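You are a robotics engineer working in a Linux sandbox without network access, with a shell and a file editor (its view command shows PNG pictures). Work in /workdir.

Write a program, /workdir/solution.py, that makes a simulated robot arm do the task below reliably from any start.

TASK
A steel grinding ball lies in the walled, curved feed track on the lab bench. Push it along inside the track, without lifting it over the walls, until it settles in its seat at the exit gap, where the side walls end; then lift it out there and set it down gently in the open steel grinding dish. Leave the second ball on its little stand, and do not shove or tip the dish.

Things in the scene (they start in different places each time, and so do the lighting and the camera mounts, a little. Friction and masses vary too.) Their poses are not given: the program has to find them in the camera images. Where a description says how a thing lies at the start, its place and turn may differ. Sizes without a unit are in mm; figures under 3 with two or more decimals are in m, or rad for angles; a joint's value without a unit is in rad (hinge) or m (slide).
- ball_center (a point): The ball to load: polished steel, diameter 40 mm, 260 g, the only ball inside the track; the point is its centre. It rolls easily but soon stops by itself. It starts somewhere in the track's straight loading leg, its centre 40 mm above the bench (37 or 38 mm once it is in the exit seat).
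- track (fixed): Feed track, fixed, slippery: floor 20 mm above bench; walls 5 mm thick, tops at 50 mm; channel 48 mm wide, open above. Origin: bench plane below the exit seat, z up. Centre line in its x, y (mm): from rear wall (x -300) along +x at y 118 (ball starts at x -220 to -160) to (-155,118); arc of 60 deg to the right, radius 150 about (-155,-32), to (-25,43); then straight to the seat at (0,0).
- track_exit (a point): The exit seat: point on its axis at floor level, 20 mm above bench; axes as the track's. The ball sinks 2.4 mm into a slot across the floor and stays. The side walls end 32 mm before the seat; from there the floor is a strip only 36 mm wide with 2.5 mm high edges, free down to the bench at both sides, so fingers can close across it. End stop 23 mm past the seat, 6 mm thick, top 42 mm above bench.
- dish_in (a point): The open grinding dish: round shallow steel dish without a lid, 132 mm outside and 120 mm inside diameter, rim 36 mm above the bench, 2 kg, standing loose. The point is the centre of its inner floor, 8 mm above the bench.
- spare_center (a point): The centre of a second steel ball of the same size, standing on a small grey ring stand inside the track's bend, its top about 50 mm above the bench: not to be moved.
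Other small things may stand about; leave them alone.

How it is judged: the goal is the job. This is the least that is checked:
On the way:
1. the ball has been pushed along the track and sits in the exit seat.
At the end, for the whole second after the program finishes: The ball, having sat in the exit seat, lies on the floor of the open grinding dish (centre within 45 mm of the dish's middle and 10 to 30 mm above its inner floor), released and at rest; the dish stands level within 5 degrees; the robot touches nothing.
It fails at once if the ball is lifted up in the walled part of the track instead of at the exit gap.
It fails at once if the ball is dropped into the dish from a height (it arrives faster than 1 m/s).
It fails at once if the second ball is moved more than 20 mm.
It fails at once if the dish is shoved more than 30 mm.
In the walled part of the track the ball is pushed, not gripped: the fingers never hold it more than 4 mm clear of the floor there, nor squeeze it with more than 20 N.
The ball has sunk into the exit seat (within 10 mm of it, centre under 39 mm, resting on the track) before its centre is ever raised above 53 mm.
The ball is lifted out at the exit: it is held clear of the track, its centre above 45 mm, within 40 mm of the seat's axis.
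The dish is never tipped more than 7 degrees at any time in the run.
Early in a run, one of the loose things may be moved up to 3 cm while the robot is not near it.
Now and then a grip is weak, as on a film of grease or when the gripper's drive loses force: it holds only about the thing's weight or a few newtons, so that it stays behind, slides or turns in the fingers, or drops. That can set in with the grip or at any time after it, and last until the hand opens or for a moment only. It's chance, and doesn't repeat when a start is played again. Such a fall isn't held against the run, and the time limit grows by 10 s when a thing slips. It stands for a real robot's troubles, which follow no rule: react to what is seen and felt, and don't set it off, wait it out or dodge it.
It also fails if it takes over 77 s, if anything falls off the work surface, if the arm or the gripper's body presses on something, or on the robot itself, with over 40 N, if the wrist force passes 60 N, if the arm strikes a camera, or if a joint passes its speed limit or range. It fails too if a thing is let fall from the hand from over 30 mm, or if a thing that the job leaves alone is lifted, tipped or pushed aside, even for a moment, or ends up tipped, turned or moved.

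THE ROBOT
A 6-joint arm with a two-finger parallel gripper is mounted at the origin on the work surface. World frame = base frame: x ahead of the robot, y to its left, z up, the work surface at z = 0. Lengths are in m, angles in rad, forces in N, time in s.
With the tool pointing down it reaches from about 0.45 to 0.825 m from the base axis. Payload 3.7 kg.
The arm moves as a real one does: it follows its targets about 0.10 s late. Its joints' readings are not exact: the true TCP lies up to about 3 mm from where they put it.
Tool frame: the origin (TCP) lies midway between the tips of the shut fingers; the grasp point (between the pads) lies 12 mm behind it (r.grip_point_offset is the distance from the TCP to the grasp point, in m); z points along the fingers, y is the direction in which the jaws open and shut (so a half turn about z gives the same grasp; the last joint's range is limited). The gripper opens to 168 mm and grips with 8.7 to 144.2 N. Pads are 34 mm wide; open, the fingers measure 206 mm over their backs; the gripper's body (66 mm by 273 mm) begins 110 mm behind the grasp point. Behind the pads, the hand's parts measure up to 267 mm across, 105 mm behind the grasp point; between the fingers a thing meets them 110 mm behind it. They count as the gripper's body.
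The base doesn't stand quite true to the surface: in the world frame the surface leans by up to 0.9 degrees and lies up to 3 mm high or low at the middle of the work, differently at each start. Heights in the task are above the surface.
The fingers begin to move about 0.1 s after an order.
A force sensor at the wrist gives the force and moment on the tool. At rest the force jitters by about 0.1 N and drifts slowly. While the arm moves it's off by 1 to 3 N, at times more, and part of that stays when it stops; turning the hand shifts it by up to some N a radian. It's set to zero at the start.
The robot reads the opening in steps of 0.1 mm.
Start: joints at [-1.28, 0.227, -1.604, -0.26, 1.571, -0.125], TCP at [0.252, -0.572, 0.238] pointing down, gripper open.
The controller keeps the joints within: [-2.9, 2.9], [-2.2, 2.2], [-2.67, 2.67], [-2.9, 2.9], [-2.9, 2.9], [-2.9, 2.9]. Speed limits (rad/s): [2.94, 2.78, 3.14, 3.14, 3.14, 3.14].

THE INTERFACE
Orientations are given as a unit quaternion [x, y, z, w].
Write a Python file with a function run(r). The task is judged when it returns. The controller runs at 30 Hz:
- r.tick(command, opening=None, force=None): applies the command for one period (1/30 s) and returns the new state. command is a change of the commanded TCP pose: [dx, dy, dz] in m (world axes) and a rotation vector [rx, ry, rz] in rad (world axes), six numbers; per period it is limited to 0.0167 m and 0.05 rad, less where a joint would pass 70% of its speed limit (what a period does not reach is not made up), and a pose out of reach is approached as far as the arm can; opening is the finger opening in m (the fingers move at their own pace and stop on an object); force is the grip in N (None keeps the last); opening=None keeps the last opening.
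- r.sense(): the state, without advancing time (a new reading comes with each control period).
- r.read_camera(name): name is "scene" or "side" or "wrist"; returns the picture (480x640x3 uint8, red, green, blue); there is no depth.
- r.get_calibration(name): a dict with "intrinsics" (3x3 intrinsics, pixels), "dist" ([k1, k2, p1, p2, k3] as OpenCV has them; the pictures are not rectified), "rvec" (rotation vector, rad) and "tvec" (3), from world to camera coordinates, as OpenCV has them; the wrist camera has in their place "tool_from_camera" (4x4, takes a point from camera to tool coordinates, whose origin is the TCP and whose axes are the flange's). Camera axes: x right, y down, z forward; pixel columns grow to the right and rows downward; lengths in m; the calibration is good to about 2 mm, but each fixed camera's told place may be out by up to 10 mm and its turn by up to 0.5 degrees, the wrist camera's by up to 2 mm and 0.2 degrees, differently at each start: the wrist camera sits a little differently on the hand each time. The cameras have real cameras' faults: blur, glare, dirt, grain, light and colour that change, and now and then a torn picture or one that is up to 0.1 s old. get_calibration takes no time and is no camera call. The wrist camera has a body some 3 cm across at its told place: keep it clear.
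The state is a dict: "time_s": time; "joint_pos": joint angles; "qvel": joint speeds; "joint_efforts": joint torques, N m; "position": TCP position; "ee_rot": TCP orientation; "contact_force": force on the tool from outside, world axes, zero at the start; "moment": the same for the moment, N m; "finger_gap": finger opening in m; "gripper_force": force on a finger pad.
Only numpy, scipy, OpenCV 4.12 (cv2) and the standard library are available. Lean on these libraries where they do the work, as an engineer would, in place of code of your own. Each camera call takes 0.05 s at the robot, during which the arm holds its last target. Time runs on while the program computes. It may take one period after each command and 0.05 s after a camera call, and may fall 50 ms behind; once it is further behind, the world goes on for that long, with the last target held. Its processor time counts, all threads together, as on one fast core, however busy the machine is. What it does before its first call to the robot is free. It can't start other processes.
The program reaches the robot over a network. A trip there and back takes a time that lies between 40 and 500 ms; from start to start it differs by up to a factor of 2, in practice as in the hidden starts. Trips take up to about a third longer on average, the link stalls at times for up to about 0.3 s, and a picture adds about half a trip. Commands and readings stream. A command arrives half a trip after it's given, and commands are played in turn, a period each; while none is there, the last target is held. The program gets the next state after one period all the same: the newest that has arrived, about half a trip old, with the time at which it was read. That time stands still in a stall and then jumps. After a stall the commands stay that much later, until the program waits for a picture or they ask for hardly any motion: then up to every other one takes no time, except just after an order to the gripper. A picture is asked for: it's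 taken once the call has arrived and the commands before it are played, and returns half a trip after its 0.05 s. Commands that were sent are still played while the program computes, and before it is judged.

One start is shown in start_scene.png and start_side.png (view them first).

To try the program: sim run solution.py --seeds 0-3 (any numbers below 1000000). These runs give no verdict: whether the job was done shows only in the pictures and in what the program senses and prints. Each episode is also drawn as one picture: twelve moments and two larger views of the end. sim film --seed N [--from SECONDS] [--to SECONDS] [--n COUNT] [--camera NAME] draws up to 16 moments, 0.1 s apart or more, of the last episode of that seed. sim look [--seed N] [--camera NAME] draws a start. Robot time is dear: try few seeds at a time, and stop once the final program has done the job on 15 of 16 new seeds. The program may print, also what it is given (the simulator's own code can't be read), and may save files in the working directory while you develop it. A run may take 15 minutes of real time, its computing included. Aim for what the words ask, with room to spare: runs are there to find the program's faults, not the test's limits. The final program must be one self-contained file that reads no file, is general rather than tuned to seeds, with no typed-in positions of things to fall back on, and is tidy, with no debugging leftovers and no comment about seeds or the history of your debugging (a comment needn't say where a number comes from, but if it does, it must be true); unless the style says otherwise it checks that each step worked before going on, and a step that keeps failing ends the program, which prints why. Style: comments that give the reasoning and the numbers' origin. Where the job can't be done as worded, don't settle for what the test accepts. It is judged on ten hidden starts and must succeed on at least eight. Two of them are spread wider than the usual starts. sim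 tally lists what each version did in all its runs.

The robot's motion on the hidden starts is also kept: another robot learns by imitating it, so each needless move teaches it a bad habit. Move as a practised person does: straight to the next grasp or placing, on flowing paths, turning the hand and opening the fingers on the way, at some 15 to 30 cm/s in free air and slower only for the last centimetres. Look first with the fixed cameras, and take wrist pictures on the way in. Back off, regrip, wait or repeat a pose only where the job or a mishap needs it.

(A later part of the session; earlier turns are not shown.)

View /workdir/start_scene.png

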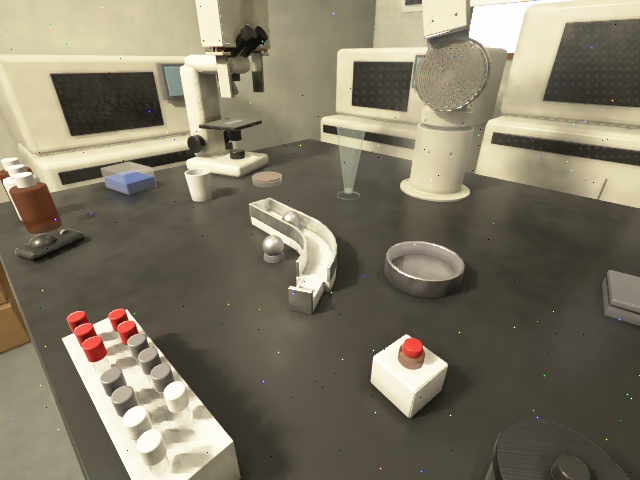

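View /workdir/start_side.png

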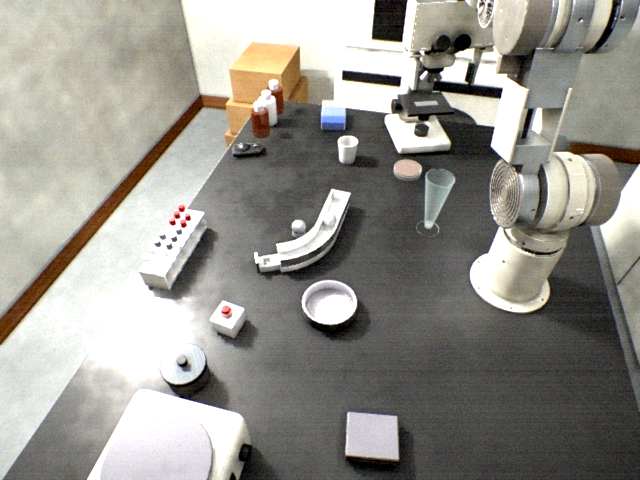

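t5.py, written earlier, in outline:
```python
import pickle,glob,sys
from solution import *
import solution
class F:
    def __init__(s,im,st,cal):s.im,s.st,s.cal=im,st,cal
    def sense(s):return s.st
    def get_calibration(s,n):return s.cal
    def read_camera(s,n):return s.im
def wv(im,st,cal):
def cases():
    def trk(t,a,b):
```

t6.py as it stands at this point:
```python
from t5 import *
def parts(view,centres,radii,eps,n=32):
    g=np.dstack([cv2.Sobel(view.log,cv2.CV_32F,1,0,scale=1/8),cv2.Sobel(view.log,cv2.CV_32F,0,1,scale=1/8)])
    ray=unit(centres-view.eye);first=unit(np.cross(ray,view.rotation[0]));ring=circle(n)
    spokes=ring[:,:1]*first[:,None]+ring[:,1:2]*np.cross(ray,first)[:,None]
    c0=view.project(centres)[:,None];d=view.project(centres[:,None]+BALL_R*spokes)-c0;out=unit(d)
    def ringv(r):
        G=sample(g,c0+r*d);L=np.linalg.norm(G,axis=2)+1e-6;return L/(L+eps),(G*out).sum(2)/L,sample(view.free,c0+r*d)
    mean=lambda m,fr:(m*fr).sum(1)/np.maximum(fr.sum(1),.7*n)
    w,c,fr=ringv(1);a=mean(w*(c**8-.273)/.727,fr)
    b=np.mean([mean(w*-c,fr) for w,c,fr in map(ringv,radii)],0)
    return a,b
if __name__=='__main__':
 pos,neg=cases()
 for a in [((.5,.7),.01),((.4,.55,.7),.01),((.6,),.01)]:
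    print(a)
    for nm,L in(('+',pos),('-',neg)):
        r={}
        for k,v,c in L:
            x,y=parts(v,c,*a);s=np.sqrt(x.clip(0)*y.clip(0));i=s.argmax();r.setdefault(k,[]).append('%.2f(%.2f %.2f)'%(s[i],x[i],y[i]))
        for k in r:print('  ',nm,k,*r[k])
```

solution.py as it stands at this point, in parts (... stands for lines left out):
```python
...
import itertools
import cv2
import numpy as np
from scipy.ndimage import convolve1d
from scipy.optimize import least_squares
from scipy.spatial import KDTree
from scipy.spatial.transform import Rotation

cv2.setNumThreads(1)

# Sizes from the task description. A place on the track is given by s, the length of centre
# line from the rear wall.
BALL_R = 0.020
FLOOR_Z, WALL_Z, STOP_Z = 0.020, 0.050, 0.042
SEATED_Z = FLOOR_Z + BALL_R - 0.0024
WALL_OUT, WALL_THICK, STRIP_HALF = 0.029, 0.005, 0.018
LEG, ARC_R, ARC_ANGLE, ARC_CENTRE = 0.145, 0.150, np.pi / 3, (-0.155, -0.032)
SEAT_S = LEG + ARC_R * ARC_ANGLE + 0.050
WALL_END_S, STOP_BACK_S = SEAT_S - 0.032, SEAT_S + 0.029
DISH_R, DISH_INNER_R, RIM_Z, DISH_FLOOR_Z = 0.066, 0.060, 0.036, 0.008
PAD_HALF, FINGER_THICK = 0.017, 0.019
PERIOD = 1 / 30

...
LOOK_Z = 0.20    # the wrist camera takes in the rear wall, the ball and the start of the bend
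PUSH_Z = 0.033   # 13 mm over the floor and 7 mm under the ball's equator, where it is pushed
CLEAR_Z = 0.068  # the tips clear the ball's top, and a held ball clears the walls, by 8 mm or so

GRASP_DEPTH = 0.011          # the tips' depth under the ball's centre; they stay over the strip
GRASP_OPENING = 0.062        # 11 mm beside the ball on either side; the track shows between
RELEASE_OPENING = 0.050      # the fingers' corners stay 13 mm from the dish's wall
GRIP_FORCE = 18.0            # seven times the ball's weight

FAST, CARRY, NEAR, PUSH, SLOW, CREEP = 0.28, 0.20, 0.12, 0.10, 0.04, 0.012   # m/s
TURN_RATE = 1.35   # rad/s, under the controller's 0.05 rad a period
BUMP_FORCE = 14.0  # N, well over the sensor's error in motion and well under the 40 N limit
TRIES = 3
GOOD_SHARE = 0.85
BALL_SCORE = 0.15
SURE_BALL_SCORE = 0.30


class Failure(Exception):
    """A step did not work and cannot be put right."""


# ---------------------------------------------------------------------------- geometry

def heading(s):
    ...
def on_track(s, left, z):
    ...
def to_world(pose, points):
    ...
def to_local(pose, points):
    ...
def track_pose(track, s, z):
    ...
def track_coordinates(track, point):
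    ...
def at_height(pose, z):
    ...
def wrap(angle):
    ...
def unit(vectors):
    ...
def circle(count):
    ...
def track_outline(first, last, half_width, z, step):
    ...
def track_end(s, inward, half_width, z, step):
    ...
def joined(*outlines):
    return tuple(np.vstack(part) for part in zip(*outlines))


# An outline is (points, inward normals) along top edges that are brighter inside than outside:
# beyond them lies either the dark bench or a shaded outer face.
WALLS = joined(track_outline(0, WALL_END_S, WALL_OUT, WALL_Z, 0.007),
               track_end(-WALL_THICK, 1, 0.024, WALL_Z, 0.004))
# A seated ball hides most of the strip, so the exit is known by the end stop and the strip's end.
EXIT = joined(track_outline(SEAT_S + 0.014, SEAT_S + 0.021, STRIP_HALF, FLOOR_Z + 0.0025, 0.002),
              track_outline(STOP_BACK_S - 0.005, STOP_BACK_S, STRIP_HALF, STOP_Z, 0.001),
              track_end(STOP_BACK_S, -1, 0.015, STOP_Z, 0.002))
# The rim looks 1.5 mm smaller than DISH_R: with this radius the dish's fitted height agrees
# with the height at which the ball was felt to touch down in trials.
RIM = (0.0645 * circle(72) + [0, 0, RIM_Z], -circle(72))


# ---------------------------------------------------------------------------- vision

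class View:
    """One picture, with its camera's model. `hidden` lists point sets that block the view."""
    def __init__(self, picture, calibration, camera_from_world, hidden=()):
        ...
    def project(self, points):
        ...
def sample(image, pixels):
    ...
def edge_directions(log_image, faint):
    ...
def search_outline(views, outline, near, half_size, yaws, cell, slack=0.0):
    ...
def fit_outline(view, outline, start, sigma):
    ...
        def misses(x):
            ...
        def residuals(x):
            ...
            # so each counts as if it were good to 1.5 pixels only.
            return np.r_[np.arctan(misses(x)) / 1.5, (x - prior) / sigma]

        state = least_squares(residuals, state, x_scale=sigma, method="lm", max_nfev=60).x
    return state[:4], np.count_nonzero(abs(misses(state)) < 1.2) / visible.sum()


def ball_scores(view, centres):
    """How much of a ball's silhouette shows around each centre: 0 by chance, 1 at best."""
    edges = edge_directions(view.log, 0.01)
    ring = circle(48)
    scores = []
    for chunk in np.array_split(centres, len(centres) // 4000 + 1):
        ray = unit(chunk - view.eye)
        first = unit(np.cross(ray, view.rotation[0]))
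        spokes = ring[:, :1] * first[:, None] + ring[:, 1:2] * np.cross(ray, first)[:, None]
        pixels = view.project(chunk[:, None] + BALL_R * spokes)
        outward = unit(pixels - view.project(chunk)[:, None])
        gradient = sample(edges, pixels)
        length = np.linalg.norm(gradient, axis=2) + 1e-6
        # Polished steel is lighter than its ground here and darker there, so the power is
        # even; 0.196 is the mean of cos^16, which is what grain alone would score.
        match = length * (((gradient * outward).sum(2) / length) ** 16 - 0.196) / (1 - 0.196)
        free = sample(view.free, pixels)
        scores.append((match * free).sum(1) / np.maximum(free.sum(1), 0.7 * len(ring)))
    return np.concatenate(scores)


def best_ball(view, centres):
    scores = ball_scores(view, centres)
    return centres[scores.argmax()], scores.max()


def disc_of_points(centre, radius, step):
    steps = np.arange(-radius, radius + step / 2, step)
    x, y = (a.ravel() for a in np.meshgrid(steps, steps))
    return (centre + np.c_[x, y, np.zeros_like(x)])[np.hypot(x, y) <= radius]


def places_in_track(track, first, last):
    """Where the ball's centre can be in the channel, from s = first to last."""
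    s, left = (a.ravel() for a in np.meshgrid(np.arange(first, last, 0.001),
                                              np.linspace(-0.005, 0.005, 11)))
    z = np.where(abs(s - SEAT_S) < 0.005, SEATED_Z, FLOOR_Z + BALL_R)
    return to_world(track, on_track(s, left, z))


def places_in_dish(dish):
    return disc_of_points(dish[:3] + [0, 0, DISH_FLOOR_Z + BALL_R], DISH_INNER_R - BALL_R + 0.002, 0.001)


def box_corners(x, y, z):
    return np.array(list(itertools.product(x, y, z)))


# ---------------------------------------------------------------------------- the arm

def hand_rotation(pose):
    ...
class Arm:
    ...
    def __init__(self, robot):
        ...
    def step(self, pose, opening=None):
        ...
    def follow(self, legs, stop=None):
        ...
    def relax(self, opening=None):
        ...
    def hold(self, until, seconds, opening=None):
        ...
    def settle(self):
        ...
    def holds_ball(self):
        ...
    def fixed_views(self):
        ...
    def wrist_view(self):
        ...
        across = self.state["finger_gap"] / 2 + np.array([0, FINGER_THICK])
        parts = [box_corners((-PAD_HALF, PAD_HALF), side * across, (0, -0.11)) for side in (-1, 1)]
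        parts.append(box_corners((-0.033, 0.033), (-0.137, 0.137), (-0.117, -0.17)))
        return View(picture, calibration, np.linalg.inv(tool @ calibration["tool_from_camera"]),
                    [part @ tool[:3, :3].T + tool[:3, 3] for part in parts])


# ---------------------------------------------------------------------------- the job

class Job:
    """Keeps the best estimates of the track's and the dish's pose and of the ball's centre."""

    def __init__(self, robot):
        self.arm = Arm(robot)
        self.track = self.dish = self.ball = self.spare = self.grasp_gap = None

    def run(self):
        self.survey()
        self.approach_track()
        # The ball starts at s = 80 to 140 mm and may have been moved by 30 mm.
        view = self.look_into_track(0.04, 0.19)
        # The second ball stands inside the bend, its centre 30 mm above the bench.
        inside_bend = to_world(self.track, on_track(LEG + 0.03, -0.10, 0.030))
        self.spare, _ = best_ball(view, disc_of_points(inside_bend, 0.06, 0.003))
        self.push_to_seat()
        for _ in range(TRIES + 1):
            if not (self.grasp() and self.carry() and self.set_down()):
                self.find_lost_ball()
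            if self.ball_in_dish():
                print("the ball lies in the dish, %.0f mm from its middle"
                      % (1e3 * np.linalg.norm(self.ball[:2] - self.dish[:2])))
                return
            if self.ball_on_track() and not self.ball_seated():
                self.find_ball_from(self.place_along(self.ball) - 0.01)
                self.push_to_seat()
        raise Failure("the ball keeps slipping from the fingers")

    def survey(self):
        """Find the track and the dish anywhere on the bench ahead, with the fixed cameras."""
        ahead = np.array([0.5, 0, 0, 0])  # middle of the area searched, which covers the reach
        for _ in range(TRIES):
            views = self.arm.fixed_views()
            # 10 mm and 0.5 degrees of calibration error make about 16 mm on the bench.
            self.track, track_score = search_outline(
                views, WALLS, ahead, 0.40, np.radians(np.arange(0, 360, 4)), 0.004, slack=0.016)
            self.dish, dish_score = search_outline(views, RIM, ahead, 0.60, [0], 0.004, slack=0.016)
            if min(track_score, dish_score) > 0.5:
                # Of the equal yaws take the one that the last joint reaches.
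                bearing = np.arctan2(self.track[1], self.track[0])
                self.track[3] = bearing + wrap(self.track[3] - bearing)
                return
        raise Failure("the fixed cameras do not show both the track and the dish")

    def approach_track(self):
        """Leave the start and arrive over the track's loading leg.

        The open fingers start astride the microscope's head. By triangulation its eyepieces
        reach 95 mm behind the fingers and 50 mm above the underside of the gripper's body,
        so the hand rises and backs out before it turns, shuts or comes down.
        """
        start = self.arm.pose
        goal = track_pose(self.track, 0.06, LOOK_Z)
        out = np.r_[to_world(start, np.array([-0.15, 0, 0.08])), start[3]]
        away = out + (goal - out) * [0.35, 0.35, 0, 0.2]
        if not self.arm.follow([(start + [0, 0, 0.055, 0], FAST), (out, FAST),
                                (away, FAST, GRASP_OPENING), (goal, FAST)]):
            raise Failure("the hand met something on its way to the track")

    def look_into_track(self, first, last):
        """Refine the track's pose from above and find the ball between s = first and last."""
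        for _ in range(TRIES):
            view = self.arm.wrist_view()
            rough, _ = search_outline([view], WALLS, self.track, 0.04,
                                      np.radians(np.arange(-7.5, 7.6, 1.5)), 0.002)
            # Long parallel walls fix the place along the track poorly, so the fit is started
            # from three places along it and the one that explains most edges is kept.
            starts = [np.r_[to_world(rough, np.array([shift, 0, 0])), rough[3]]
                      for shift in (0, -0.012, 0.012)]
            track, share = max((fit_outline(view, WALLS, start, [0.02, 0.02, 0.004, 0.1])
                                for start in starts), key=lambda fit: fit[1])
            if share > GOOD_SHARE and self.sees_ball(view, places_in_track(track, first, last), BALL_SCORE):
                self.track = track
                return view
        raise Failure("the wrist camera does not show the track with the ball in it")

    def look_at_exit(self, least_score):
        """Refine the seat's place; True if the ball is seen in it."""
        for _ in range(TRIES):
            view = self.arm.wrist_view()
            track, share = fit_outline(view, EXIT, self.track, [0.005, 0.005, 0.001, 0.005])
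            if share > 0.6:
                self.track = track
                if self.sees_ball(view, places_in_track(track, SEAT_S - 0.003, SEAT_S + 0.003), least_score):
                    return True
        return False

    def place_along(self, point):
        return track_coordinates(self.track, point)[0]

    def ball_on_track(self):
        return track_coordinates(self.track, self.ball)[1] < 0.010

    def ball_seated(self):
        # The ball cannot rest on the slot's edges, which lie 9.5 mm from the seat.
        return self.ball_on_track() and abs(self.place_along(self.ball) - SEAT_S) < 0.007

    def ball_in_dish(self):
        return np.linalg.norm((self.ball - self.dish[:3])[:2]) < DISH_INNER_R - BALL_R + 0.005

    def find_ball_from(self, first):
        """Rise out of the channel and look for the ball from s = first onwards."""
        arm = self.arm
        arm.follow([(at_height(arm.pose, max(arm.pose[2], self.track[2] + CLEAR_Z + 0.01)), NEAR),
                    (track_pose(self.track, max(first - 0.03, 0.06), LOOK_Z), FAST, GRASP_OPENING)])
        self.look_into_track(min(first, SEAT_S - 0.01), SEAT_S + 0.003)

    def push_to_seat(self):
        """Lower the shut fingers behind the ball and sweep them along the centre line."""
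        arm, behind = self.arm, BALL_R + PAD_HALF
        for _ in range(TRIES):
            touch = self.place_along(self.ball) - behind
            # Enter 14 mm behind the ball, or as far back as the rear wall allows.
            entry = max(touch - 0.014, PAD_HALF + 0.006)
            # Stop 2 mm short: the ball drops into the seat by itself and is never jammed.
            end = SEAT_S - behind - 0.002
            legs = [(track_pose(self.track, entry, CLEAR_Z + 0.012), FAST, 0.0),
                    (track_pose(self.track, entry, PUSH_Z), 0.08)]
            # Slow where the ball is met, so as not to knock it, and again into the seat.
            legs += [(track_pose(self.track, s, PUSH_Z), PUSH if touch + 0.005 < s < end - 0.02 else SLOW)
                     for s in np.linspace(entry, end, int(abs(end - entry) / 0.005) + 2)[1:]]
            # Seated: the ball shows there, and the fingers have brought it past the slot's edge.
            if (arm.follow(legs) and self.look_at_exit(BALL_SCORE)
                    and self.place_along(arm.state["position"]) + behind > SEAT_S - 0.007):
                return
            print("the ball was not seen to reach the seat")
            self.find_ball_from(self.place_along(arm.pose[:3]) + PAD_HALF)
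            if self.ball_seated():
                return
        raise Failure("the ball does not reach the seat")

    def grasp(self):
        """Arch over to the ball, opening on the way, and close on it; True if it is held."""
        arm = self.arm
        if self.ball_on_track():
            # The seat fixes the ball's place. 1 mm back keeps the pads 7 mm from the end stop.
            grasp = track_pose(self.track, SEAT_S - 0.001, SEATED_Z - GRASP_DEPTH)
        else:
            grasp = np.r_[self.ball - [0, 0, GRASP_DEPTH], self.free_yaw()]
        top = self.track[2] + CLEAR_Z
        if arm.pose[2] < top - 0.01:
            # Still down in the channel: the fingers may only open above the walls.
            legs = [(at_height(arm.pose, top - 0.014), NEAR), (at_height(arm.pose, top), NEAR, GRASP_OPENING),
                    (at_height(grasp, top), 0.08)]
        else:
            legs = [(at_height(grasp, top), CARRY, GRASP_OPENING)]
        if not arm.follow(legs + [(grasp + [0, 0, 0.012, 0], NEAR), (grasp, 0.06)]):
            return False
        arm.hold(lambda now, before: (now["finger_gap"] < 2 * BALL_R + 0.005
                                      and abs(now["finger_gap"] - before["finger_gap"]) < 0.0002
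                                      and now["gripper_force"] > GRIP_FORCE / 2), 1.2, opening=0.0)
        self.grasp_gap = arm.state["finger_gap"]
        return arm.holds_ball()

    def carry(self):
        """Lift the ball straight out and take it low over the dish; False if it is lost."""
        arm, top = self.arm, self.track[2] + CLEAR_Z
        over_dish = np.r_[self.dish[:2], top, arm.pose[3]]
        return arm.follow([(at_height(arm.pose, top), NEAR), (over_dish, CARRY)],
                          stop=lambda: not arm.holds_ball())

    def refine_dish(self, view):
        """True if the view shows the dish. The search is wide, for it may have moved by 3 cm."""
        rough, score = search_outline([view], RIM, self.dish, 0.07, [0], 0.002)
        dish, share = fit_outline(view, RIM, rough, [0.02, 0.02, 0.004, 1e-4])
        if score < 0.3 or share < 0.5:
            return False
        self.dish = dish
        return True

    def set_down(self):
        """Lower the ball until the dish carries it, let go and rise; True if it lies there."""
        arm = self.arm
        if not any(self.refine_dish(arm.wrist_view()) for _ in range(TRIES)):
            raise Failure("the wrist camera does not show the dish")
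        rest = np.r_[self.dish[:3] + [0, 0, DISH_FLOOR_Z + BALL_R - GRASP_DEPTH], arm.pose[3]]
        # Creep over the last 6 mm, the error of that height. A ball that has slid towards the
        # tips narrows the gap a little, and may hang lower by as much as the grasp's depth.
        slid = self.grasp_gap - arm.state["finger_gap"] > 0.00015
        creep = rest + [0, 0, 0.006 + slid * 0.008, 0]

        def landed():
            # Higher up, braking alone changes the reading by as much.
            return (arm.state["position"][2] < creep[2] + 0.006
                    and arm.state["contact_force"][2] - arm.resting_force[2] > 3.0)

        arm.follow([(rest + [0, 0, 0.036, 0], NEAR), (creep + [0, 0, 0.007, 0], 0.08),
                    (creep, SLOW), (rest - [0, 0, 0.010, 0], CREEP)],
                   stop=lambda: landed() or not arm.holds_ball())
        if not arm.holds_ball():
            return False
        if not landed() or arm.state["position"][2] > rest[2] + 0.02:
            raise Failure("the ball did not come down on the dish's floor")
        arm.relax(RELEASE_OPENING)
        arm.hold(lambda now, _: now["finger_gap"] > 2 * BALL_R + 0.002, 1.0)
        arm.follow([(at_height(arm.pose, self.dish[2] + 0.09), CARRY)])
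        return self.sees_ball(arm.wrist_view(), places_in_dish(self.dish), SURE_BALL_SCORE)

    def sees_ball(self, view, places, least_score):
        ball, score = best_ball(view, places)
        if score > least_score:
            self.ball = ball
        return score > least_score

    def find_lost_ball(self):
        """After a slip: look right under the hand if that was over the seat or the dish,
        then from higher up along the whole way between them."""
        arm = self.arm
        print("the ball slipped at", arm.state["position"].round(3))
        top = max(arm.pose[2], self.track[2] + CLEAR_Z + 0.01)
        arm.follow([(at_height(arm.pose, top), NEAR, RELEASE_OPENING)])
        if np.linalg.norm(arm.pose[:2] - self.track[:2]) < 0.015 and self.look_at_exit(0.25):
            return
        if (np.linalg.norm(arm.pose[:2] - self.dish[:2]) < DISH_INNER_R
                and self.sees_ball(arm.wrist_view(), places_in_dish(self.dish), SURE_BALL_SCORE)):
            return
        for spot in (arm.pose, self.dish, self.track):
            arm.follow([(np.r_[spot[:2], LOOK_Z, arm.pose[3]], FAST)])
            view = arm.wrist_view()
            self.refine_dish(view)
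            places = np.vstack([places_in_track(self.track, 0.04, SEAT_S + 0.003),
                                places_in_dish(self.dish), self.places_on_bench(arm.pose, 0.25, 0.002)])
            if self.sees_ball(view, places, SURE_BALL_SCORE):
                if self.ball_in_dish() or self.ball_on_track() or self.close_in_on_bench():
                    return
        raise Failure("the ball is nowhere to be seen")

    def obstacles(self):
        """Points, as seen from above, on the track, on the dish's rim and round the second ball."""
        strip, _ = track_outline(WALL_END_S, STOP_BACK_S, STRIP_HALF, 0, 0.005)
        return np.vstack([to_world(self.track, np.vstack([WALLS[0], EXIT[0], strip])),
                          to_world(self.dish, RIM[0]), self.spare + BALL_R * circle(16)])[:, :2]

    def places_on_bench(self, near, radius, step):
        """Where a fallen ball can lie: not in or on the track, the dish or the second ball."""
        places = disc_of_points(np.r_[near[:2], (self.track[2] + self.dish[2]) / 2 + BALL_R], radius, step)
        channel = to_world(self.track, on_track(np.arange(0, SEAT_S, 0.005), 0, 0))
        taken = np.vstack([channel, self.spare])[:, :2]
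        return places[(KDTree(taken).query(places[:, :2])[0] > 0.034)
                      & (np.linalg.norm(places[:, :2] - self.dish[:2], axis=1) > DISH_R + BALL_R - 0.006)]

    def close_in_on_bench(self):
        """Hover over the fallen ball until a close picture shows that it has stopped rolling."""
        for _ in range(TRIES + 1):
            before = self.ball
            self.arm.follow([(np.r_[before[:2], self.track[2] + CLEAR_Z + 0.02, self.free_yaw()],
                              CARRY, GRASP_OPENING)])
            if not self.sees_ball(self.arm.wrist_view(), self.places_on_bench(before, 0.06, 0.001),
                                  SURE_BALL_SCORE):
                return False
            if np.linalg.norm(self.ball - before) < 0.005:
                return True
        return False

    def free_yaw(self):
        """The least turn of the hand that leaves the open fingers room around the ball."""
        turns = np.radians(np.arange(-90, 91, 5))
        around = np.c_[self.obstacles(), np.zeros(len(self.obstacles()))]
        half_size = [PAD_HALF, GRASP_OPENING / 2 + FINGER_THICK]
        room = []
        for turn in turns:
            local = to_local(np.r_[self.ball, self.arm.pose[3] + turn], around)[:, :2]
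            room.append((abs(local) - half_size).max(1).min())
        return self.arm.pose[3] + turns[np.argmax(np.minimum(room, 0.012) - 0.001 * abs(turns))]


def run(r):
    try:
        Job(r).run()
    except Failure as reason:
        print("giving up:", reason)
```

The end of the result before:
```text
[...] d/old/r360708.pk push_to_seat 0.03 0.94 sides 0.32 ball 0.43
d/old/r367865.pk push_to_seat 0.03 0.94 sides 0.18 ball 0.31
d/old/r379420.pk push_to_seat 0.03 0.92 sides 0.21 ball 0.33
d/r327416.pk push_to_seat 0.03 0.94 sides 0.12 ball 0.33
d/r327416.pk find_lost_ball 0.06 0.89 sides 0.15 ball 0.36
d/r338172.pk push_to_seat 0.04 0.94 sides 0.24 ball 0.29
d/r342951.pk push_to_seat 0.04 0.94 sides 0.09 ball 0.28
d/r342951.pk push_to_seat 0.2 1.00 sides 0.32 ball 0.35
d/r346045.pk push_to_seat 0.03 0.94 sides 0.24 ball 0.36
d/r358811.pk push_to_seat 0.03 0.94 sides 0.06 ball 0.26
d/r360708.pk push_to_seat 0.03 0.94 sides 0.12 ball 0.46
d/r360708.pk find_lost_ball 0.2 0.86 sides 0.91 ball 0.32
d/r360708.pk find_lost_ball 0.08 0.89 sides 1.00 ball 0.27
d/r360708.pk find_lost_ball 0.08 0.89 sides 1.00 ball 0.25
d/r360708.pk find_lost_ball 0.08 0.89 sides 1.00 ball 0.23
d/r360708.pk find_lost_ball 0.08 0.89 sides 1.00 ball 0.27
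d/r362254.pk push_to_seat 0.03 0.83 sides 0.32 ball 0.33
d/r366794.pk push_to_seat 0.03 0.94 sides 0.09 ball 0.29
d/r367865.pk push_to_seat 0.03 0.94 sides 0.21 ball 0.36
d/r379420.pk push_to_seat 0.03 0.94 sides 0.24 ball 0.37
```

```bash
cd /workdir; python3 - <<'E'
s=open('solution.py').read()
def rep(a,b):
    global s
    assert s.count(a)==1,a
    s=s.replace(a,b)
rep("""TRIES = 3
GOOD_SHARE = 0.85
BALL_SCORE = 0.15
SURE_BALL_SCORE = 0.30
""","""TRIES = 3

# Least silhouette scores that count as a ball, each set between the scores that trial pictures
# gave with and without one. Walls and shadows hide much of the silhouette in the track.
IN_TRACK, ON_BENCH, IN_DISH = 0.20, 0.30, 0.36
""")
rep("RIM = (0.0645","RIM = (0.0645")
rep("# The rim looks","STRIP_AT_SEAT = track_outline(SEAT_S - 0.008, SEAT_S + 0.008, STRIP_HALF, FLOOR_Z + 0.0025, 0.001)\n# The rim looks")
rep("""def places_in_track(track, first, last):""","""def places_in_track(track, first, last):""")
rep("def box_corners","def box_corners")
a=s.index("# ---------------------------------------------------------------------------- the job")
s=s[:a]+'''# ---------------------------------------------------------------------------- the job

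class Job:
    """Keeps the best estimates of the track's and the dish's pose and of the balls' centres."""

    def __init__(self, robot):
        self.arm = Arm(robot)
        self.track = self.dish = self.ball = self.spare = self.grasp_gap = None

    def run(self):
        self.survey()
        self.approach_track()
        # The ball starts at s = 80 to 140 mm and may have been moved by 30 mm.
        view = self.look_into_track(0.04, 0.19)
        # The second ball stands inside the bend, its centre 30 mm above the bench. Its place
        # is noted so that it is never taken for a dropped ball.
        inside_bend = to_world(self.track, on_track(LEG + 0.03, -0.10, 0.030))
        self.spare, _ = best_ball(view, disc_of_points(inside_bend, 0.06, 0.003))
        for _ in range(TRIES + 1):
            if self.ball_on_track():
                self.push_to_seat()
            if not (self.grasp() and self.carry() and self.set_down()):
                self.find_lost_ball()
            off_middle = np.linalg.norm(self.ball[:2] - self.dish[:2])
            if off_middle < DISH_INNER_R:
                print(f"the ball lies in the dish, {1e3 * off_middle:.0f} mm from its middle")
                return
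        raise Failure("the ball keeps slipping from the fingers")

    # ---- looking

    def survey(self):
        """Find the track and the dish on the bench ahead with the fixed cameras."""
        ahead = np.array([0.5, 0, 0, 0])  # middle of the square searched, which spans the reach
        for _ in range(TRIES):
            views = self.arm.fixed_views()
            # 10 mm and 0.5 degrees of calibration error make about 16 mm on the bench.
            self.track, track_score = search_outline(
                views, WALLS, ahead, 0.40, np.radians(np.arange(0, 360, 4)), 0.004, slack=0.016)
            self.dish, dish_score = search_outline(views, RIM, ahead, 0.60, [0], 0.004, slack=0.016)
            if min(track_score, dish_score) > 0.45:  # true finds scored 0.6 or more in trials
                # Of the yaws a full turn apart take the one that the last joint reaches.
                bearing = np.arctan2(self.track[1], self.track[0])
                self.track[3] = bearing + wrap(self.track[3] - bearing)
                return
        raise Failure("the fixed cameras do not show both the track and the dish")

    def look_into_track(self, first, last):
        """Refine the track's pose from above and find the ball between s = first and last."""
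        for _ in range(TRIES):
            view = self.arm.wrist_view()
            rough, _ = search_outline([view], WALLS, self.track, 0.04,
                                      np.radians(np.arange(-7.5, 7.6, 1.5)), 0.002)
            # Long parallel walls fix the place along the track poorly, so the fit is started
            # from three places along it and the one that explains most edges is kept.
            starts = [np.r_[to_world(rough, np.array([shift, 0, 0])), rough[3]]
                      for shift in (0, -0.012, 0.012)]
            track, share = max((fit_outline(view, WALLS, start, [0.02, 0.02, 0.004, 0.1])
                                for start in starts), key=lambda fit: fit[1])
            if share < 0.85:  # right fits explained nearly all edges in trials, slid ones 0.77 or less
                continue
            self.track = track
            if last > WALL_END_S and self.sees_ball_in_seat(view):
                return view
            if self.sees_ball(view, places_in_track(track, first, last), IN_TRACK):
                return view
        raise Failure("the wrist camera does not show the track with the ball in it")

    def sees_ball(self, view, places, least_score):
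        """True, and the ball's place is noted, if it shows at one of these places."""
        ball, score = best_ball(view, places)
        if score > least_score:
            self.ball = ball
        return score > least_score

    def sees_ball_in_seat(self, view):
        """Refine the seat's place by the end stop; True if the ball sits there.

        The ball's silhouette is faint here and the empty slot mimics it. But the ball is wider
        than the strip, whose sides show in full at an empty seat and mostly not at a taken one.
        """
        track, share = fit_outline(view, EXIT, self.track, [0.005, 0.005, 0.001, 0.005])
        seat = to_world(track, np.array([0, 0, SEATED_Z]))
        if share < 0.6 or sample(view.free, view.project(seat)[None, None]).item() < 1:
            return False
        self.track = track
        if fit_outline(view, STRIP_AT_SEAT, track, [1e-4] * 4)[1] > 0.65:
            return False
        if best_ball(view, disc_of_points(seat, 0.005, 0.001))[1] < 0.15:
            return False
        self.ball = seat
        return True

    def sees_dish(self, view):
        """Refine the dish's pose if it shows. The search is wide: it may have moved by 3 cm."""
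        rough, score = search_outline([view], RIM, self.dish, 0.07, [0], 0.002)
        dish, share = fit_outline(view, RIM, rough, [0.02, 0.02, 0.004, 1e-4])
        if score < 0.3 or share < 0.5:
            return False
        self.dish = dish
        return True

    def sees_ball_in_dish(self, view):
        return self.sees_ball(view, places_in_dish(self.dish), IN_DISH)

    def shows(self, test):
        """Put a test to a wrist picture, and to further ones in case that was torn or blurred."""
        return any(test(self.arm.wrist_view()) for _ in range(TRIES))

    def place_along(self, point):
        return track_coordinates(self.track, point)[0]

    def ball_on_track(self):
        return track_coordinates(self.track, self.ball)[1] < 0.010

    def ball_seated(self):
        return abs(self.place_along(self.ball) - SEAT_S) < SLOT_HALF

    # ---- moving

    def approach_track(self):
        """Leave the start and arrive over the track's loading leg.

        The open fingers start astride the microscope's head. By triangulation its eyepieces
        reach some 95 mm behind the fingers and 50 mm above the underside of the gripper's
        body, so the hand rises and backs out before it turns, narrows or comes down.
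        """
        start = self.arm.pose
        goal = track_pose(self.track, 0.06, LOOK_Z)
        out = np.r_[to_world(start, np.array([-0.15, 0, 0.08])), start[3]]
        away = out + (goal - out) * [0.35, 0.35, 0, 0.2]
        if not self.arm.follow([(start + [0, 0, 0.055, 0], FAST), (out, FAST),
                                (away, FAST, GRASP_OPENING), (goal, FAST)]):
            raise Failure("the hand met something on its way to the track")

    def push_to_seat(self):
        """Lower the shut fingers behind the ball and sweep them along the centre line.

        They are 38 mm wide in a channel of 48 mm, and turn with the bend.
        """
        arm, behind = self.arm, BALL_R + PAD_HALF
        for _ in range(TRIES):
            if self.ball_seated():
                return
            touch = self.place_along(self.ball) - behind
            # Enter 14 mm behind the ball, or as far back as the rear wall allows.
            entry = max(touch - 0.014, PAD_HALF + 0.006)
            # Stop 2 mm short: the ball drops into the seat by itself, short of the end stop.
            end = SEAT_S - behind - 0.002
            legs = [(track_pose(self.track, entry, CLEAR_Z + 0.012), FAST, 0.0),
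                    (track_pose(self.track, entry, PUSH_Z), CAREFUL)]
            # Slow where the ball is met, so as not to knock it, and again into the seat.
            for s in np.linspace(entry, end, int((end - entry) / 0.005) + 2)[1:]:
                speed = PUSH if touch + 0.005 < s < end - 0.02 else SLOW
                legs.append((track_pose(self.track, s, PUSH_Z), speed))
            if (arm.follow(legs) and self.shows(self.sees_ball_in_seat)
                    and self.place_along(arm.state["position"]) + behind > SEAT_S - SLOT_HALF):
                return
            print("the ball was not seen to reach the seat")
            self.look_along_track(self.place_along(arm.pose[:3]))
        if not self.ball_seated():
            raise Failure("the ball does not reach the seat")

    def grasp(self):
        """Arch over to the ball, opening on the way, and close on it; True if it is held."""
        arm = self.arm
        if self.ball_on_track():
            # The seat fixes the ball's place. 1 mm back keeps the pads 7 mm from the end stop.
            grasp = track_pose(self.track, SEAT_S - 0.001, SEATED_Z - GRASP_DEPTH)
        else:
            grasp = np.r_[self.ball - [0, 0, GRASP_DEPTH], self.free_yaw()]
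        top = self.track[2] + CLEAR_Z
        if arm.pose[2] < top - 0.014:
            # Still down in the channel: the fingers may only open once above the walls, and
            # need about 0.5 s for it.
            legs = [(at_height(arm.pose, top - 0.014), NEAR),
                    (at_height(arm.pose, top), NEAR, GRASP_OPENING), (at_height(grasp, top), CAREFUL)]
        else:
            legs = [(at_height(grasp, top), CARRY, GRASP_OPENING)]
        if not arm.follow(legs + [(grasp + [0, 0, 0.012, 0], NEAR), (grasp, CAREFUL)]):
            return False
        arm.hold(lambda now, before: (now["finger_gap"] < 2 * BALL_R + 0.005
                                      and abs(now["finger_gap"] - before["finger_gap"]) < 0.0002),
                 1.2, opening=0.0)
        self.grasp_gap = arm.state["finger_gap"]
        return arm.holds_ball()

    def carry(self):
        """Lift the ball straight out and take it low over to the dish; False if it is lost."""
        arm, top = self.arm, self.track[2] + CLEAR_Z
        over_dish = np.r_[self.dish[:2], top, arm.pose[3]]
        arrived = arm.follow([(at_height(arm.pose, top), NEAR), (over_dish, CARRY)],
                             stop=lambda: not arm.holds_ball())
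        if not arrived and arm.holds_ball():
            raise Failure("the hand met something while carrying the ball")
        return arrived

    def set_down(self):
        """Lower the ball until the dish carries it, let go and rise; True if it lies there."""
        arm = self.arm
        if not self.shows(self.sees_dish):
            raise Failure("the wrist camera does not show the dish")
        rest = np.r_[self.dish[:3] + [0, 0, DISH_FLOOR_Z + BALL_R - GRASP_DEPTH], arm.pose[3]]
        # Creep over the last 7 mm: in trials the ball touched up to 6 mm early. One that has
        # slid towards the tips narrows the gap a little, and hangs up to 8 mm lower still.
        slid = self.grasp_gap - arm.state["finger_gap"] > 0.00015
        creep = rest + [0, 0, 0.015 if slid else 0.007, 0]

        def landed():
            # More than the ball's weight, 2.6 N; higher up, braking alone reads as much.
            return (arm.state["position"][2] < creep[2] + 0.006
                    and arm.state["contact_force"][2] - arm.resting_force[2] > 3.0)

        # The hand is over the dish's middle before the ball sinks below the rim.
        arm.follow([(rest + [0, 0, 0.036, 0], NEAR), (creep + [0, 0, 0.007, 0], CAREFUL),
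                    (creep, SLOW), (rest - [0, 0, 0.008, 0], CREEP)],
                   stop=lambda: landed() or not arm.holds_ball())
        if not arm.holds_ball():
            return False
        if arm.state["position"][2] > rest[2] + 0.02:
            raise Failure("the hand met something above the dish's floor")
        arm.relax(RELEASE_OPENING)
        if not arm.hold(lambda now, _: now["finger_gap"] > 2 * BALL_R + 0.002, 2.0):
            raise Failure("the fingers do not open")
        arm.follow([(at_height(arm.pose, self.dish[2] + 0.09), CARRY)])
        return self.shows(self.sees_ball_in_dish)

    # ---- after a mishap

    def look_along_track(self, s):
        """Rise out of the channel and find the ball from about s onwards."""
        arm = self.arm
        arm.follow([(at_height(arm.pose, max(arm.pose[2], self.track[2] + CLEAR_Z + 0.01)), NEAR),
                    (track_pose(self.track, max(s, 0.06), LOOK_Z), FAST, GRASP_OPENING)])
        self.look_into_track(np.clip(s - 0.02, 0.04, WALL_END_S), SEAT_S - SLOT_HALF)

    def find_lost_ball(self):
        """Look right under the hand if that is over the seat or the dish, then from higher up:
        where the ball fell, along the track, into which it can bounce back, and round the dish."""
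        arm = self.arm
        print("the ball is not in the fingers at", arm.state["position"].round(3))
        top = max(arm.pose[2], self.track[2] + CLEAR_Z + 0.01)
        arm.follow([(at_height(arm.pose, top), NEAR, RELEASE_OPENING)])
        if np.linalg.norm(arm.pose[:2] - self.track[:2]) < 0.02 and self.sees_ball_in_seat(arm.wrist_view()):
            return
        if np.linalg.norm(arm.pose[:2] - self.dish[:2]) < DISH_INNER_R:
            view = arm.wrist_view()
            if self.sees_dish(view) and self.sees_ball_in_dish(view):
                return
        yaw = arm.pose[3]
        lookouts = [at_height(arm.pose, LOOK_Z), track_pose(self.track, LEG + 0.06, LOOK_Z),
                    track_pose(self.track, SEAT_S, LOOK_Z), np.r_[self.dish[:2], LOOK_Z, yaw],
                    np.r_[self.dish[:2], LOOK_Z, yaw + np.pi / 2], track_pose(self.track, 0.06, LOOK_Z)]
        for lookout in lookouts:
            arm.follow([(lookout, FAST)])
            view = arm.wrist_view()
            if self.sees_ball_in_seat(view) or (self.sees_dish(view) and self.sees_ball_in_dish(view)):
                return
            if self.sees_ball(view, self.places_on_bench(lookout, 0.25, 0.002), ON_BENCH):
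                if self.close_in_on_bench():
                    return
            elif self.sees_ball(view, places_in_track(self.track, 0.04, SEAT_S - SLOT_HALF), IN_TRACK + 0.05):
                self.look_along_track(self.place_along(self.ball) - 0.05)
                return
        raise Failure("the ball is nowhere to be seen")

    def places_on_bench(self, near, radius, step):
        """Where a fallen ball can lie: not in the track, the dish or the second ball."""
        level = (self.track[2] + self.dish[2]) / 2 + BALL_R
        places = disc_of_points(np.r_[near[:2], level], radius, step)
        channel = to_world(self.track, on_track(np.arange(0, STOP_BACK_S, 0.005), 0, 0))
        # Beside the strip it lies 38 mm from the centre line; each bound allows for error.
        off_track = KDTree(np.vstack([channel, self.spare])[:, :2]).query(places[:, :2])[0] > 0.034
        off_dish = np.linalg.norm(places[:, :2] - self.dish[:2], axis=1) > DISH_R + BALL_R - 0.006
        return places[off_track & off_dish]

    def close_in_on_bench(self):
        """Hover over the fallen ball until a close picture shows that it has stopped rolling."""
        for _ in range(TRIES + 1):
            before = self.ball
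            hover = np.r_[before[:2], self.track[2] + CLEAR_Z + 0.02, self.free_yaw()]
            self.arm.follow([(hover, CARRY, GRASP_OPENING)])
            if not self.sees_ball(self.arm.wrist_view(), self.places_on_bench(before, 0.06, 0.001), ON_BENCH):
                return False
            if np.linalg.norm(self.ball - before) < 0.005:
                return True
        return False

    def free_yaw(self):
        """The yaw for a grasp on the bench: the least turn that leaves the open fingers 12 mm
        from the track, the dish and the second ball, or else the most room."""
        strip, _ = track_outline(WALL_END_S, STOP_BACK_S, STRIP_HALF, 0, 0.005)
        obstacles = np.vstack([to_world(self.track, np.vstack([WALLS[0], EXIT[0], strip])),
                               to_world(self.dish, RIM[0]), self.spare + BALL_R * circle(16)])
        # Half a turn holds every grasp; centred on the ball's bearing it suits the last joint.
        yaws = np.arctan2(self.ball[1], self.ball[0]) + np.radians(np.arange(-100, 101, 4))
        half_size = [PAD_HALF, GRASP_OPENING / 2 + FINGER_THICK]
        room = [(abs(to_local(np.r_[self.ball, yaw], obstacles)[:, :2]) - half_size).max(1).min()
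                for yaw in yaws]
        return yaws[np.argmax(np.minimum(room, 0.012) - 0.001 * abs(yaws - self.arm.pose[3]))]


def run(r):
    try:
        Job(r).run()
    except Failure as reason:
        print("giving up:", reason)
'''
rep("FAST, CARRY, NEAR, PUSH, SLOW, CREEP = 0.28, 0.20, 0.12, 0.10, 0.04, 0.012   # m/s","""# Speeds in m/s: in free air, within centimetres of things, and when about to touch.
FAST, CARRY = 0.28, 0.20
NEAR, PUSH, CAREFUL = 0.12, 0.10, 0.08
SLOW, CREEP = 0.04, 0.012""")
rep("SEATED_Z = FLOOR_Z + BALL_R - 0.0024\n","SEATED_Z = FLOOR_Z + BALL_R - 0.0024\nSLOT_HALF = 0.0095  # half the width of a slot into which the ball sinks by those 2.4 mm\n")
open('solution.py','w').write(s)
E
cat > t11.py <<'E'
from t5 import *
for f in sorted(glob.glob('d/r*.pk')):
    d=pickle.load(open(f,'rb'));o=[]
    j=Job.__new__(Job);j.track=d['track'];j.dish=d['dish']
    S=[s for s in d['shots'] if s[0]=='wrist'];v=wv(S[0][1],S[0][2],d['cal']['wrist'])
    j.spare,_=best_ball(v,disc_of_points(to_world(j.track,on_track(LEG+.03,-.1,.03)),.06,.003))
    for n,im,s,ph in S:
        if s['position'][2]>.15 or ph=='find_lost_ball':
            v=wv(im,s,d['cal']['wrist']);P=j.places_on_bench(s['position'],.25,.002);sc=ball_scores(v,P);b=P[sc.argmax()];m=np.linalg.norm(P-b,axis=1)>.03
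            o.append('%.2f%s/%.2f%s'%(sc.max(),b[:2].round(2),sc[m].max(),P[m][sc[m].argmax()][:2].round(2)))
    print(f,to_local(j.track,j.spare).round(3),*o)
E
python3 t11.py
```

```text
d/r327416.pk [-0.135  0.022  0.03 ] 0.30[ 0.79 -0.32]/0.27[ 0.68 -0.11] 0.22[0.86 0.02]/0.17[ 0.69 -0.1 ]
d/r338172.pk [-0.127  0.02   0.03 ] 0.23[ 0.34 -0.29]/0.18[ 0.57 -0.09]
d/r342951.pk [-0.144  0.032  0.03 ] 0.18[ 0.59 -0.21]/0.15[0.36 0.03] 0.34[ 0.65 -0.01]/0.19[0.62 0.3 ]
d/r346045.pk [-0.123  0.026  0.03 ] 0.21[ 0.31 -0.09]/0.19[ 0.45 -0.16]
d/r358811.pk [-0.144  0.032  0.03 ] 0.23[0.58 0.02]/0.19[ 0.34 -0.3 ]
d/r360708.pk [-0.124  0.018  0.03 ] 0.31[ 0.5  -0.08]/0.20[ 0.38 -0.29] 0.30[0.64 0.37]/0.22[0.67 0.32] 0.16[0.56 0.03]/0.14[0.54 0.13] 0.17[0.56 0.03]/0.14[0.49 0.09] 0.17[0.56 0.03]/0.15[0.49 0.09] 0.16[0.56 0.03]/0.14[0.54 0.13]
d/r362254.pk [-0.123  0.027  0.03 ] 0.20[ 0.45 -0.26]/0.16[ 0.46 -0.31]
d/r366794.pk [-0.138  0.042  0.03 ] 0.15[ 0.53 -0.08]/0.14[0.55 0.01] 0.44[0.54 0.32]/0.36[0.72 0.32] 0.52[0.54 0.32]/0.44[0.73 0.32]
d/r367865.pk [-0.137  0.03   0.03 ] 0.23[0.62 0.07]/0.20[ 0.55 -0.03]
d/r379420.pk [-0.142  0.042  0.03 ] 0.23[ 0.66 -0.04]/0.17[ 0.63 -0.14] 0.48[0.54 0.27]/0.29[0.58 0.51] 0.44[0.54 0.27]/0.31[0.51 0.51] 0.55[0.54 0.27]/0.27[0.71 0.41]
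```

```bash
cd /workdir; cat > t12.py <<'E'
from t5 import *
from t6 import parts
for f in sorted(glob.glob('d/r*.pk')+glob.glob('d/old/r*.pk')):
    d=pickle.load(open(f,'rb'));o=[]
    j=Job.__new__(Job);j.track=d['track'];j.dish=d['dish']
    S=[s for s in d['shots'] if s[0]=='wrist'];v=wv(S[0][1],S[0][2],d['cal']['wrist'])
    j.spare,sc=best_ball(v,disc_of_points(to_world(j.track,on_track(LEG+.03,-.1,.03)),.06,.002))
    o.append('spare %.2f d%.2f |'%(sc,parts(v,j.spare[None],(.5,.7),.01)[1][0]))
    for n,im,s,ph in S:
        if s['position'][2]>.15 or ph in('find_lost_ball','set_down'):
            v=wv(im,s,d['cal']['wrist']);P=j.places_on_bench(s['position'],.25,.002);P=P[np.linalg.norm(P-j.spare,axis=1)>.05];sc=ball_scores(v,P)
            while sc.max()>.24:
                b=P[sc.argmax()];m=np.linalg.norm(P-b,axis=1)>.03;near=~m&(sc>.24)
                o.append('%s%.2f d%.2f'%(b[:2].round(2),sc.max(),parts(v,P[near],(.5,.7),.01)[1].max()));P=P[m];sc=sc[m]
    print(f,*o)
E
python3 t12.py
```

```text
d/old/r315653.pk spare 0.47 d0.82 | [0.69 0.33]0.41 d-0.13
d/old/r327416.pk spare 0.44 d0.57 | [0.35 0.51]0.24 d-0.20
d/old/r338172.pk spare 0.40 d0.82 | [ 0.6  -0.41]0.55 d0.65
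d/old/r347917.pk spare 0.51 d0.70 | [ 0.58 -0.43]0.34 d0.05 [0.34 0.43]0.27 d-0.14
d/old/r360708.pk spare 0.38 d0.70 | [0.64 0.4 ]0.25 d-0.00
d/old/r367865.pk spare 0.41 d0.65 |
d/old/r379420.pk spare 0.46 d0.79 | [0.52 0.51]0.33 d0.32 [0.53 0.56]0.26 d-0.11 [0.51 0.51]0.29 d0.32 [0.53 0.56]0.25 d0.00
d/r327416.pk spare 0.54 d0.63 | [ 0.79 -0.32]0.30 d0.56 [0.35 0.51]0.25 d-0.18
d/r338172.pk spare 0.41 d0.82 | [0.53 0.56]0.25 d-0.01
d/r342951.pk spare 0.45 d0.80 | [0.65 0.32]0.37 d0.23 [0.65 0.32]0.44 d0.11
d/r346045.pk spare 0.48 d0.81 | [0.53 0.56]0.26 d-0.02 [0.53 0.56]0.31 d-0.15
d/r358811.pk spare 0.57 d0.51 | [0.61 0.05]0.35 d0.18
d/r360708.pk spare 0.40 d0.57 | [0.64 0.37]0.30 d-0.27
d/r362254.pk spare 0.39 d0.65 |
d/r366794.pk spare 0.51 d0.83 | [0.54 0.32]0.44 d0.86 [0.72 0.32]0.36 d-0.23 [0.68 0.46]0.36 d0.15 [0.54 0.32]0.52 d0.85 [0.73 0.32]0.44 d-0.05 [0.69 0.48]0.32 d-0.07 [0.7  0.33]0.25 d0.25 [0.7  0.46]0.33 d-0.05 [0.7  0.32]0.25 d0.28 [0.7  0.46]0.38 d0.02 [0.69 0.33]0.26 d0.31
d/r367865.pk spare 0.52 d0.62 |
d/r379420.pk spare 0.52 d0.67 | [0.54 0.27]0.48 d0.82 [0.58 0.51]0.29 d0.00 [0.54 0.46]0.28 d0.34 [0.54 0.27]0.44 d0.88 [0.51 0.51]0.31 d0.26 [0.54 0.27]0.55 d0.85 [0.71 0.41]0.27 d-0.02 [0.74 0.39]0.24 d0.07 [0.7  0.42]0.33 d0.35 [0.7  0.42]0.25 d0.12
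```

```bash
cd /workdir; python3 - <<'E'
s=open('solution.py').read()
def rep(a,b):
    global s
    assert s.count(a)==1,a
    s=s.replace(a,b)
a=s.index("def ball_scores");b=s.index("def best_ball")
s=s[:a]+'''def ring_scores(view, centres, radius, weigh):
    """Mean edge evidence on a ring facing the camera around each centre.

    weigh turns the cosine between the gradient and the outward direction into evidence.
    """
    edges = edge_directions(view.log, 0.01)
    ring = radius * circle(48)
    scores = []
    for chunk in np.array_split(centres, len(centres) // 4000 + 1):  # cv2.remap limits the size
        ray = unit(chunk - view.eye)
        first = unit(np.cross(ray, view.rotation[0]))
        spokes = ring[:, :1] * first[:, None] + ring[:, 1:2] * np.cross(ray, first)[:, None]
        pixels = view.project(chunk[:, None] + spokes)
        outward = unit(pixels - view.project(chunk)[:, None])
        gradient = sample(edges, pixels)
        length = np.linalg.norm(gradient, axis=2) + 1e-6
        evidence = length * weigh((gradient * outward).sum(2) / length)
        free = sample(view.free, pixels)
        scores.append((evidence * free).sum(1) / np.maximum(free.sum(1), 0.7 * len(ring)))
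    return np.concatenate(scores)


def ball_scores(view, centres):
    """How much of a ball's silhouette shows around each centre: 0 by chance, 1 at best."""
    # Polished steel is lighter than its ground here and darker there, so the power is even;
    # 0.196 is the mean of cos^16, which is what grain alone would score.
    return ring_scores(view, centres, BALL_R, lambda cos: (cos ** 16 - 0.196) / (1 - 0.196))


def dome_scores(view, centres):
    """How evenly the picture brightens towards each centre. In trials a ball over the dark
    bench scored 0.5 or more, and the flat caps and knobs near the dish 0.35 or less."""
    return np.mean([ring_scores(view, centres, part * BALL_R, np.negative) for part in (0.5, 0.7)], 0)


'''+s[b:]
rep("""            if self.sees_ball(view, self.places_on_bench(lookout, 0.25, 0.002), ON_BENCH):
""","""            if self.sees_ball_on_bench(view, (self.track + self.dish) / 2, 0.30, 0.002):
""")
rep("if not self.sees_ball(self.arm.wrist_view(), self.places_on_bench(before, 0.06, 0.001), ON_BENCH):","if not self.sees_ball_on_bench(self.arm.wrist_view(), before, 0.06, 0.001):")
a=s.index("    def places_on_bench");b=s.index("    def close_in_on_bench")
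s=s[:a]+'''    def sees_ball_on_bench(self, view, near, radius, step):
        """True, and its place is noted, if a fallen ball shows within `radius` of `near`."""
        level = (self.track[2] + self.dish[2]) / 2 + BALL_R
        places = disc_of_points(np.r_[near[:2], level], radius, step)
        channel = to_world(self.track, on_track(np.arange(0, STOP_BACK_S, 0.005), 0, 0))
        # Against the strip the ball lies 38 mm from the centre line, against the dish 86 mm
        # from its middle; the bounds allow for error. The second ball's stand is kept out too.
        places = places[(KDTree(channel[:, :2]).query(places[:, :2])[0] > 0.034)
                        & (np.linalg.norm(places[:, :2] - self.dish[:2], axis=1) > DISH_R + BALL_R - 0.006)
                        & (np.linalg.norm(places - self.spare, axis=1) > 0.05)]
        places = places[ball_scores(view, places) > ON_BENCH]
        if len(places):
            places = places[dome_scores(view, places) > 0.42]
        return len(places) > 0 and self.sees_ball(view, places, ON_BENCH)

'''+s[b:]
open('solution.py','w').write(s)
E
for a in "3 0.02" "9 0.05" "7 0.15" "2 0.93"; do set -- $a; (cat solution.py tail.py hook.py; echo FRAC=$2) > dev2.py; sim run dev2.py --seeds $1 | grep -v -E "search_out|fit_out"; done
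```

```text
seed 3: ran (28.89 s, 1.73 s of it while the program computed)
  peaks (forces smoothed over 0.04 s; joint_speed as a share of its limit): {'wrist_N': 12.42, 'joint_speed': 0.5}
  printed:
    0.0 approach_track
        best_ball [416.0, -137.4, 37.5] 0.33
        best_ball [525.8, -47.8, 27.5] 0.37
    3.9 push_to_seat
        best_ball [552.2, 73.7, 35.2] 0.45
    9.0 grasp
    10.9 carry
    11.9 find_lost_ball
    the ball is not in the fingers at [0.55  0.136 0.067]
        best_ball [541.9, 282.6, 28.6] 0.20
        best_ball [532.0, 66.9, 37.6] 0.22
        best_ball [433.4, -20.4, 37.7] 0.70
        best_ball [433.5, -20.5, 38.2] 0.55
    17.2 push_to_seat
        best_ball [552.0, 72.6, 36.0] 0.45
    21.0 grasp
    22.9 carry
    24.6 set_down
        best_ball [542.5, 262.1, 26.3] 0.62
    the ball lies in the dish, 1 mm from its middle
    /workdir/d/r360708.pk
seed 3 drawn, picture: /workdir/pics/film_47_3.png
1 run
seed 9: stopped at 11.36 s: the force at the wrist passed 60 N (11.36 s, 0.36 s of it while the program computed)
  peaks (forces smoothed over 0.04 s; joint_speed as a share of its limit): {'wrist_N': 61.46, 'joint_speed': 0.32}
  printed:
    0.0 approach_track
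        best_ball [498.6, -88.6, 40.8] 0.45
        best_ball [582.8, -51.6, 30.8] 0.51
    4.0 push_to_seat
        best_ball [606.5, 93.3, 38.3] 0.32
    8.7 grasp
    10.6 carry
    bump at [0.605 0.093 0.042]
    11.2 find_lost_ball
    the ball is not in the fingers at [0.608 0.094 0.057]
seed 9 drawn, picture: /workdir/pics/film_48_9.png
1 run
seed 7: ran (23.9 s, 1.23 s of it while the program computed)
  peaks (forces smoothed over 0.04 s; joint_speed as a share of its limit): {'wrist_N': 15.83, 'joint_speed': 0.33}
  printed:
    0.0 approach_track
        best_ball [520.5, -174.1, 39.9] 0.32
        best_ball [634.6, -129.7, 29.9] 0.35
    3.8 push_to_seat
        best_ball [692.6, -14.9, 37.6] 0.35
    8.8 grasp
    10.7 carry
    12.2 find_lost_ball
    the ball is not in the fingers at [0.621 0.074 0.068]
        best_ball [499.8, 262.8, 30.7] 0.22
        best_ball [591.3, 120.6, 21.4] 0.46
        best_ball [591.3, 119.6, 21.4] 0.50
    16.1 grasp
    17.7 carry
    19.3 set_down
        best_ball [487.2, 241.7, 31.0] 0.53
    the ball lies in the dish, 2 mm from its middle
    /workdir/d/r362254.pk
seed 7 drawn, picture: /workdir/pics/film_49_7.png
1 run
seed 2: ran (15.26 s, 0.43 s of it while the program computed)
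  peaks (forces smoothed over 0.04 s; joint_speed as a share of its limit): {'wrist_N': 4.91, 'joint_speed': 0.38}
  printed:
    0.0 approach_track
        best_ball [463.7, -6.5, 39.3] 0.58
        best_ball [557.3, 9.7, 29.3] 0.49
    3.8 push_to_seat
        best_ball [635.4, 125.3, 37.0] 0.36
    8.6 grasp
    10.5 carry
    12.9 set_down
    13.2 find_lost_ball
    the ball is not in the fingers at [0.506 0.437 0.068]
        best_ball [483.7, 467.3, 31.1] 0.50
    the ball lies in the dish, 37 mm from its middle
    /workdir/d/r367865.pk
seed 2 drawn, picture: /workdir/pics/film_50_2.png
1 run
```

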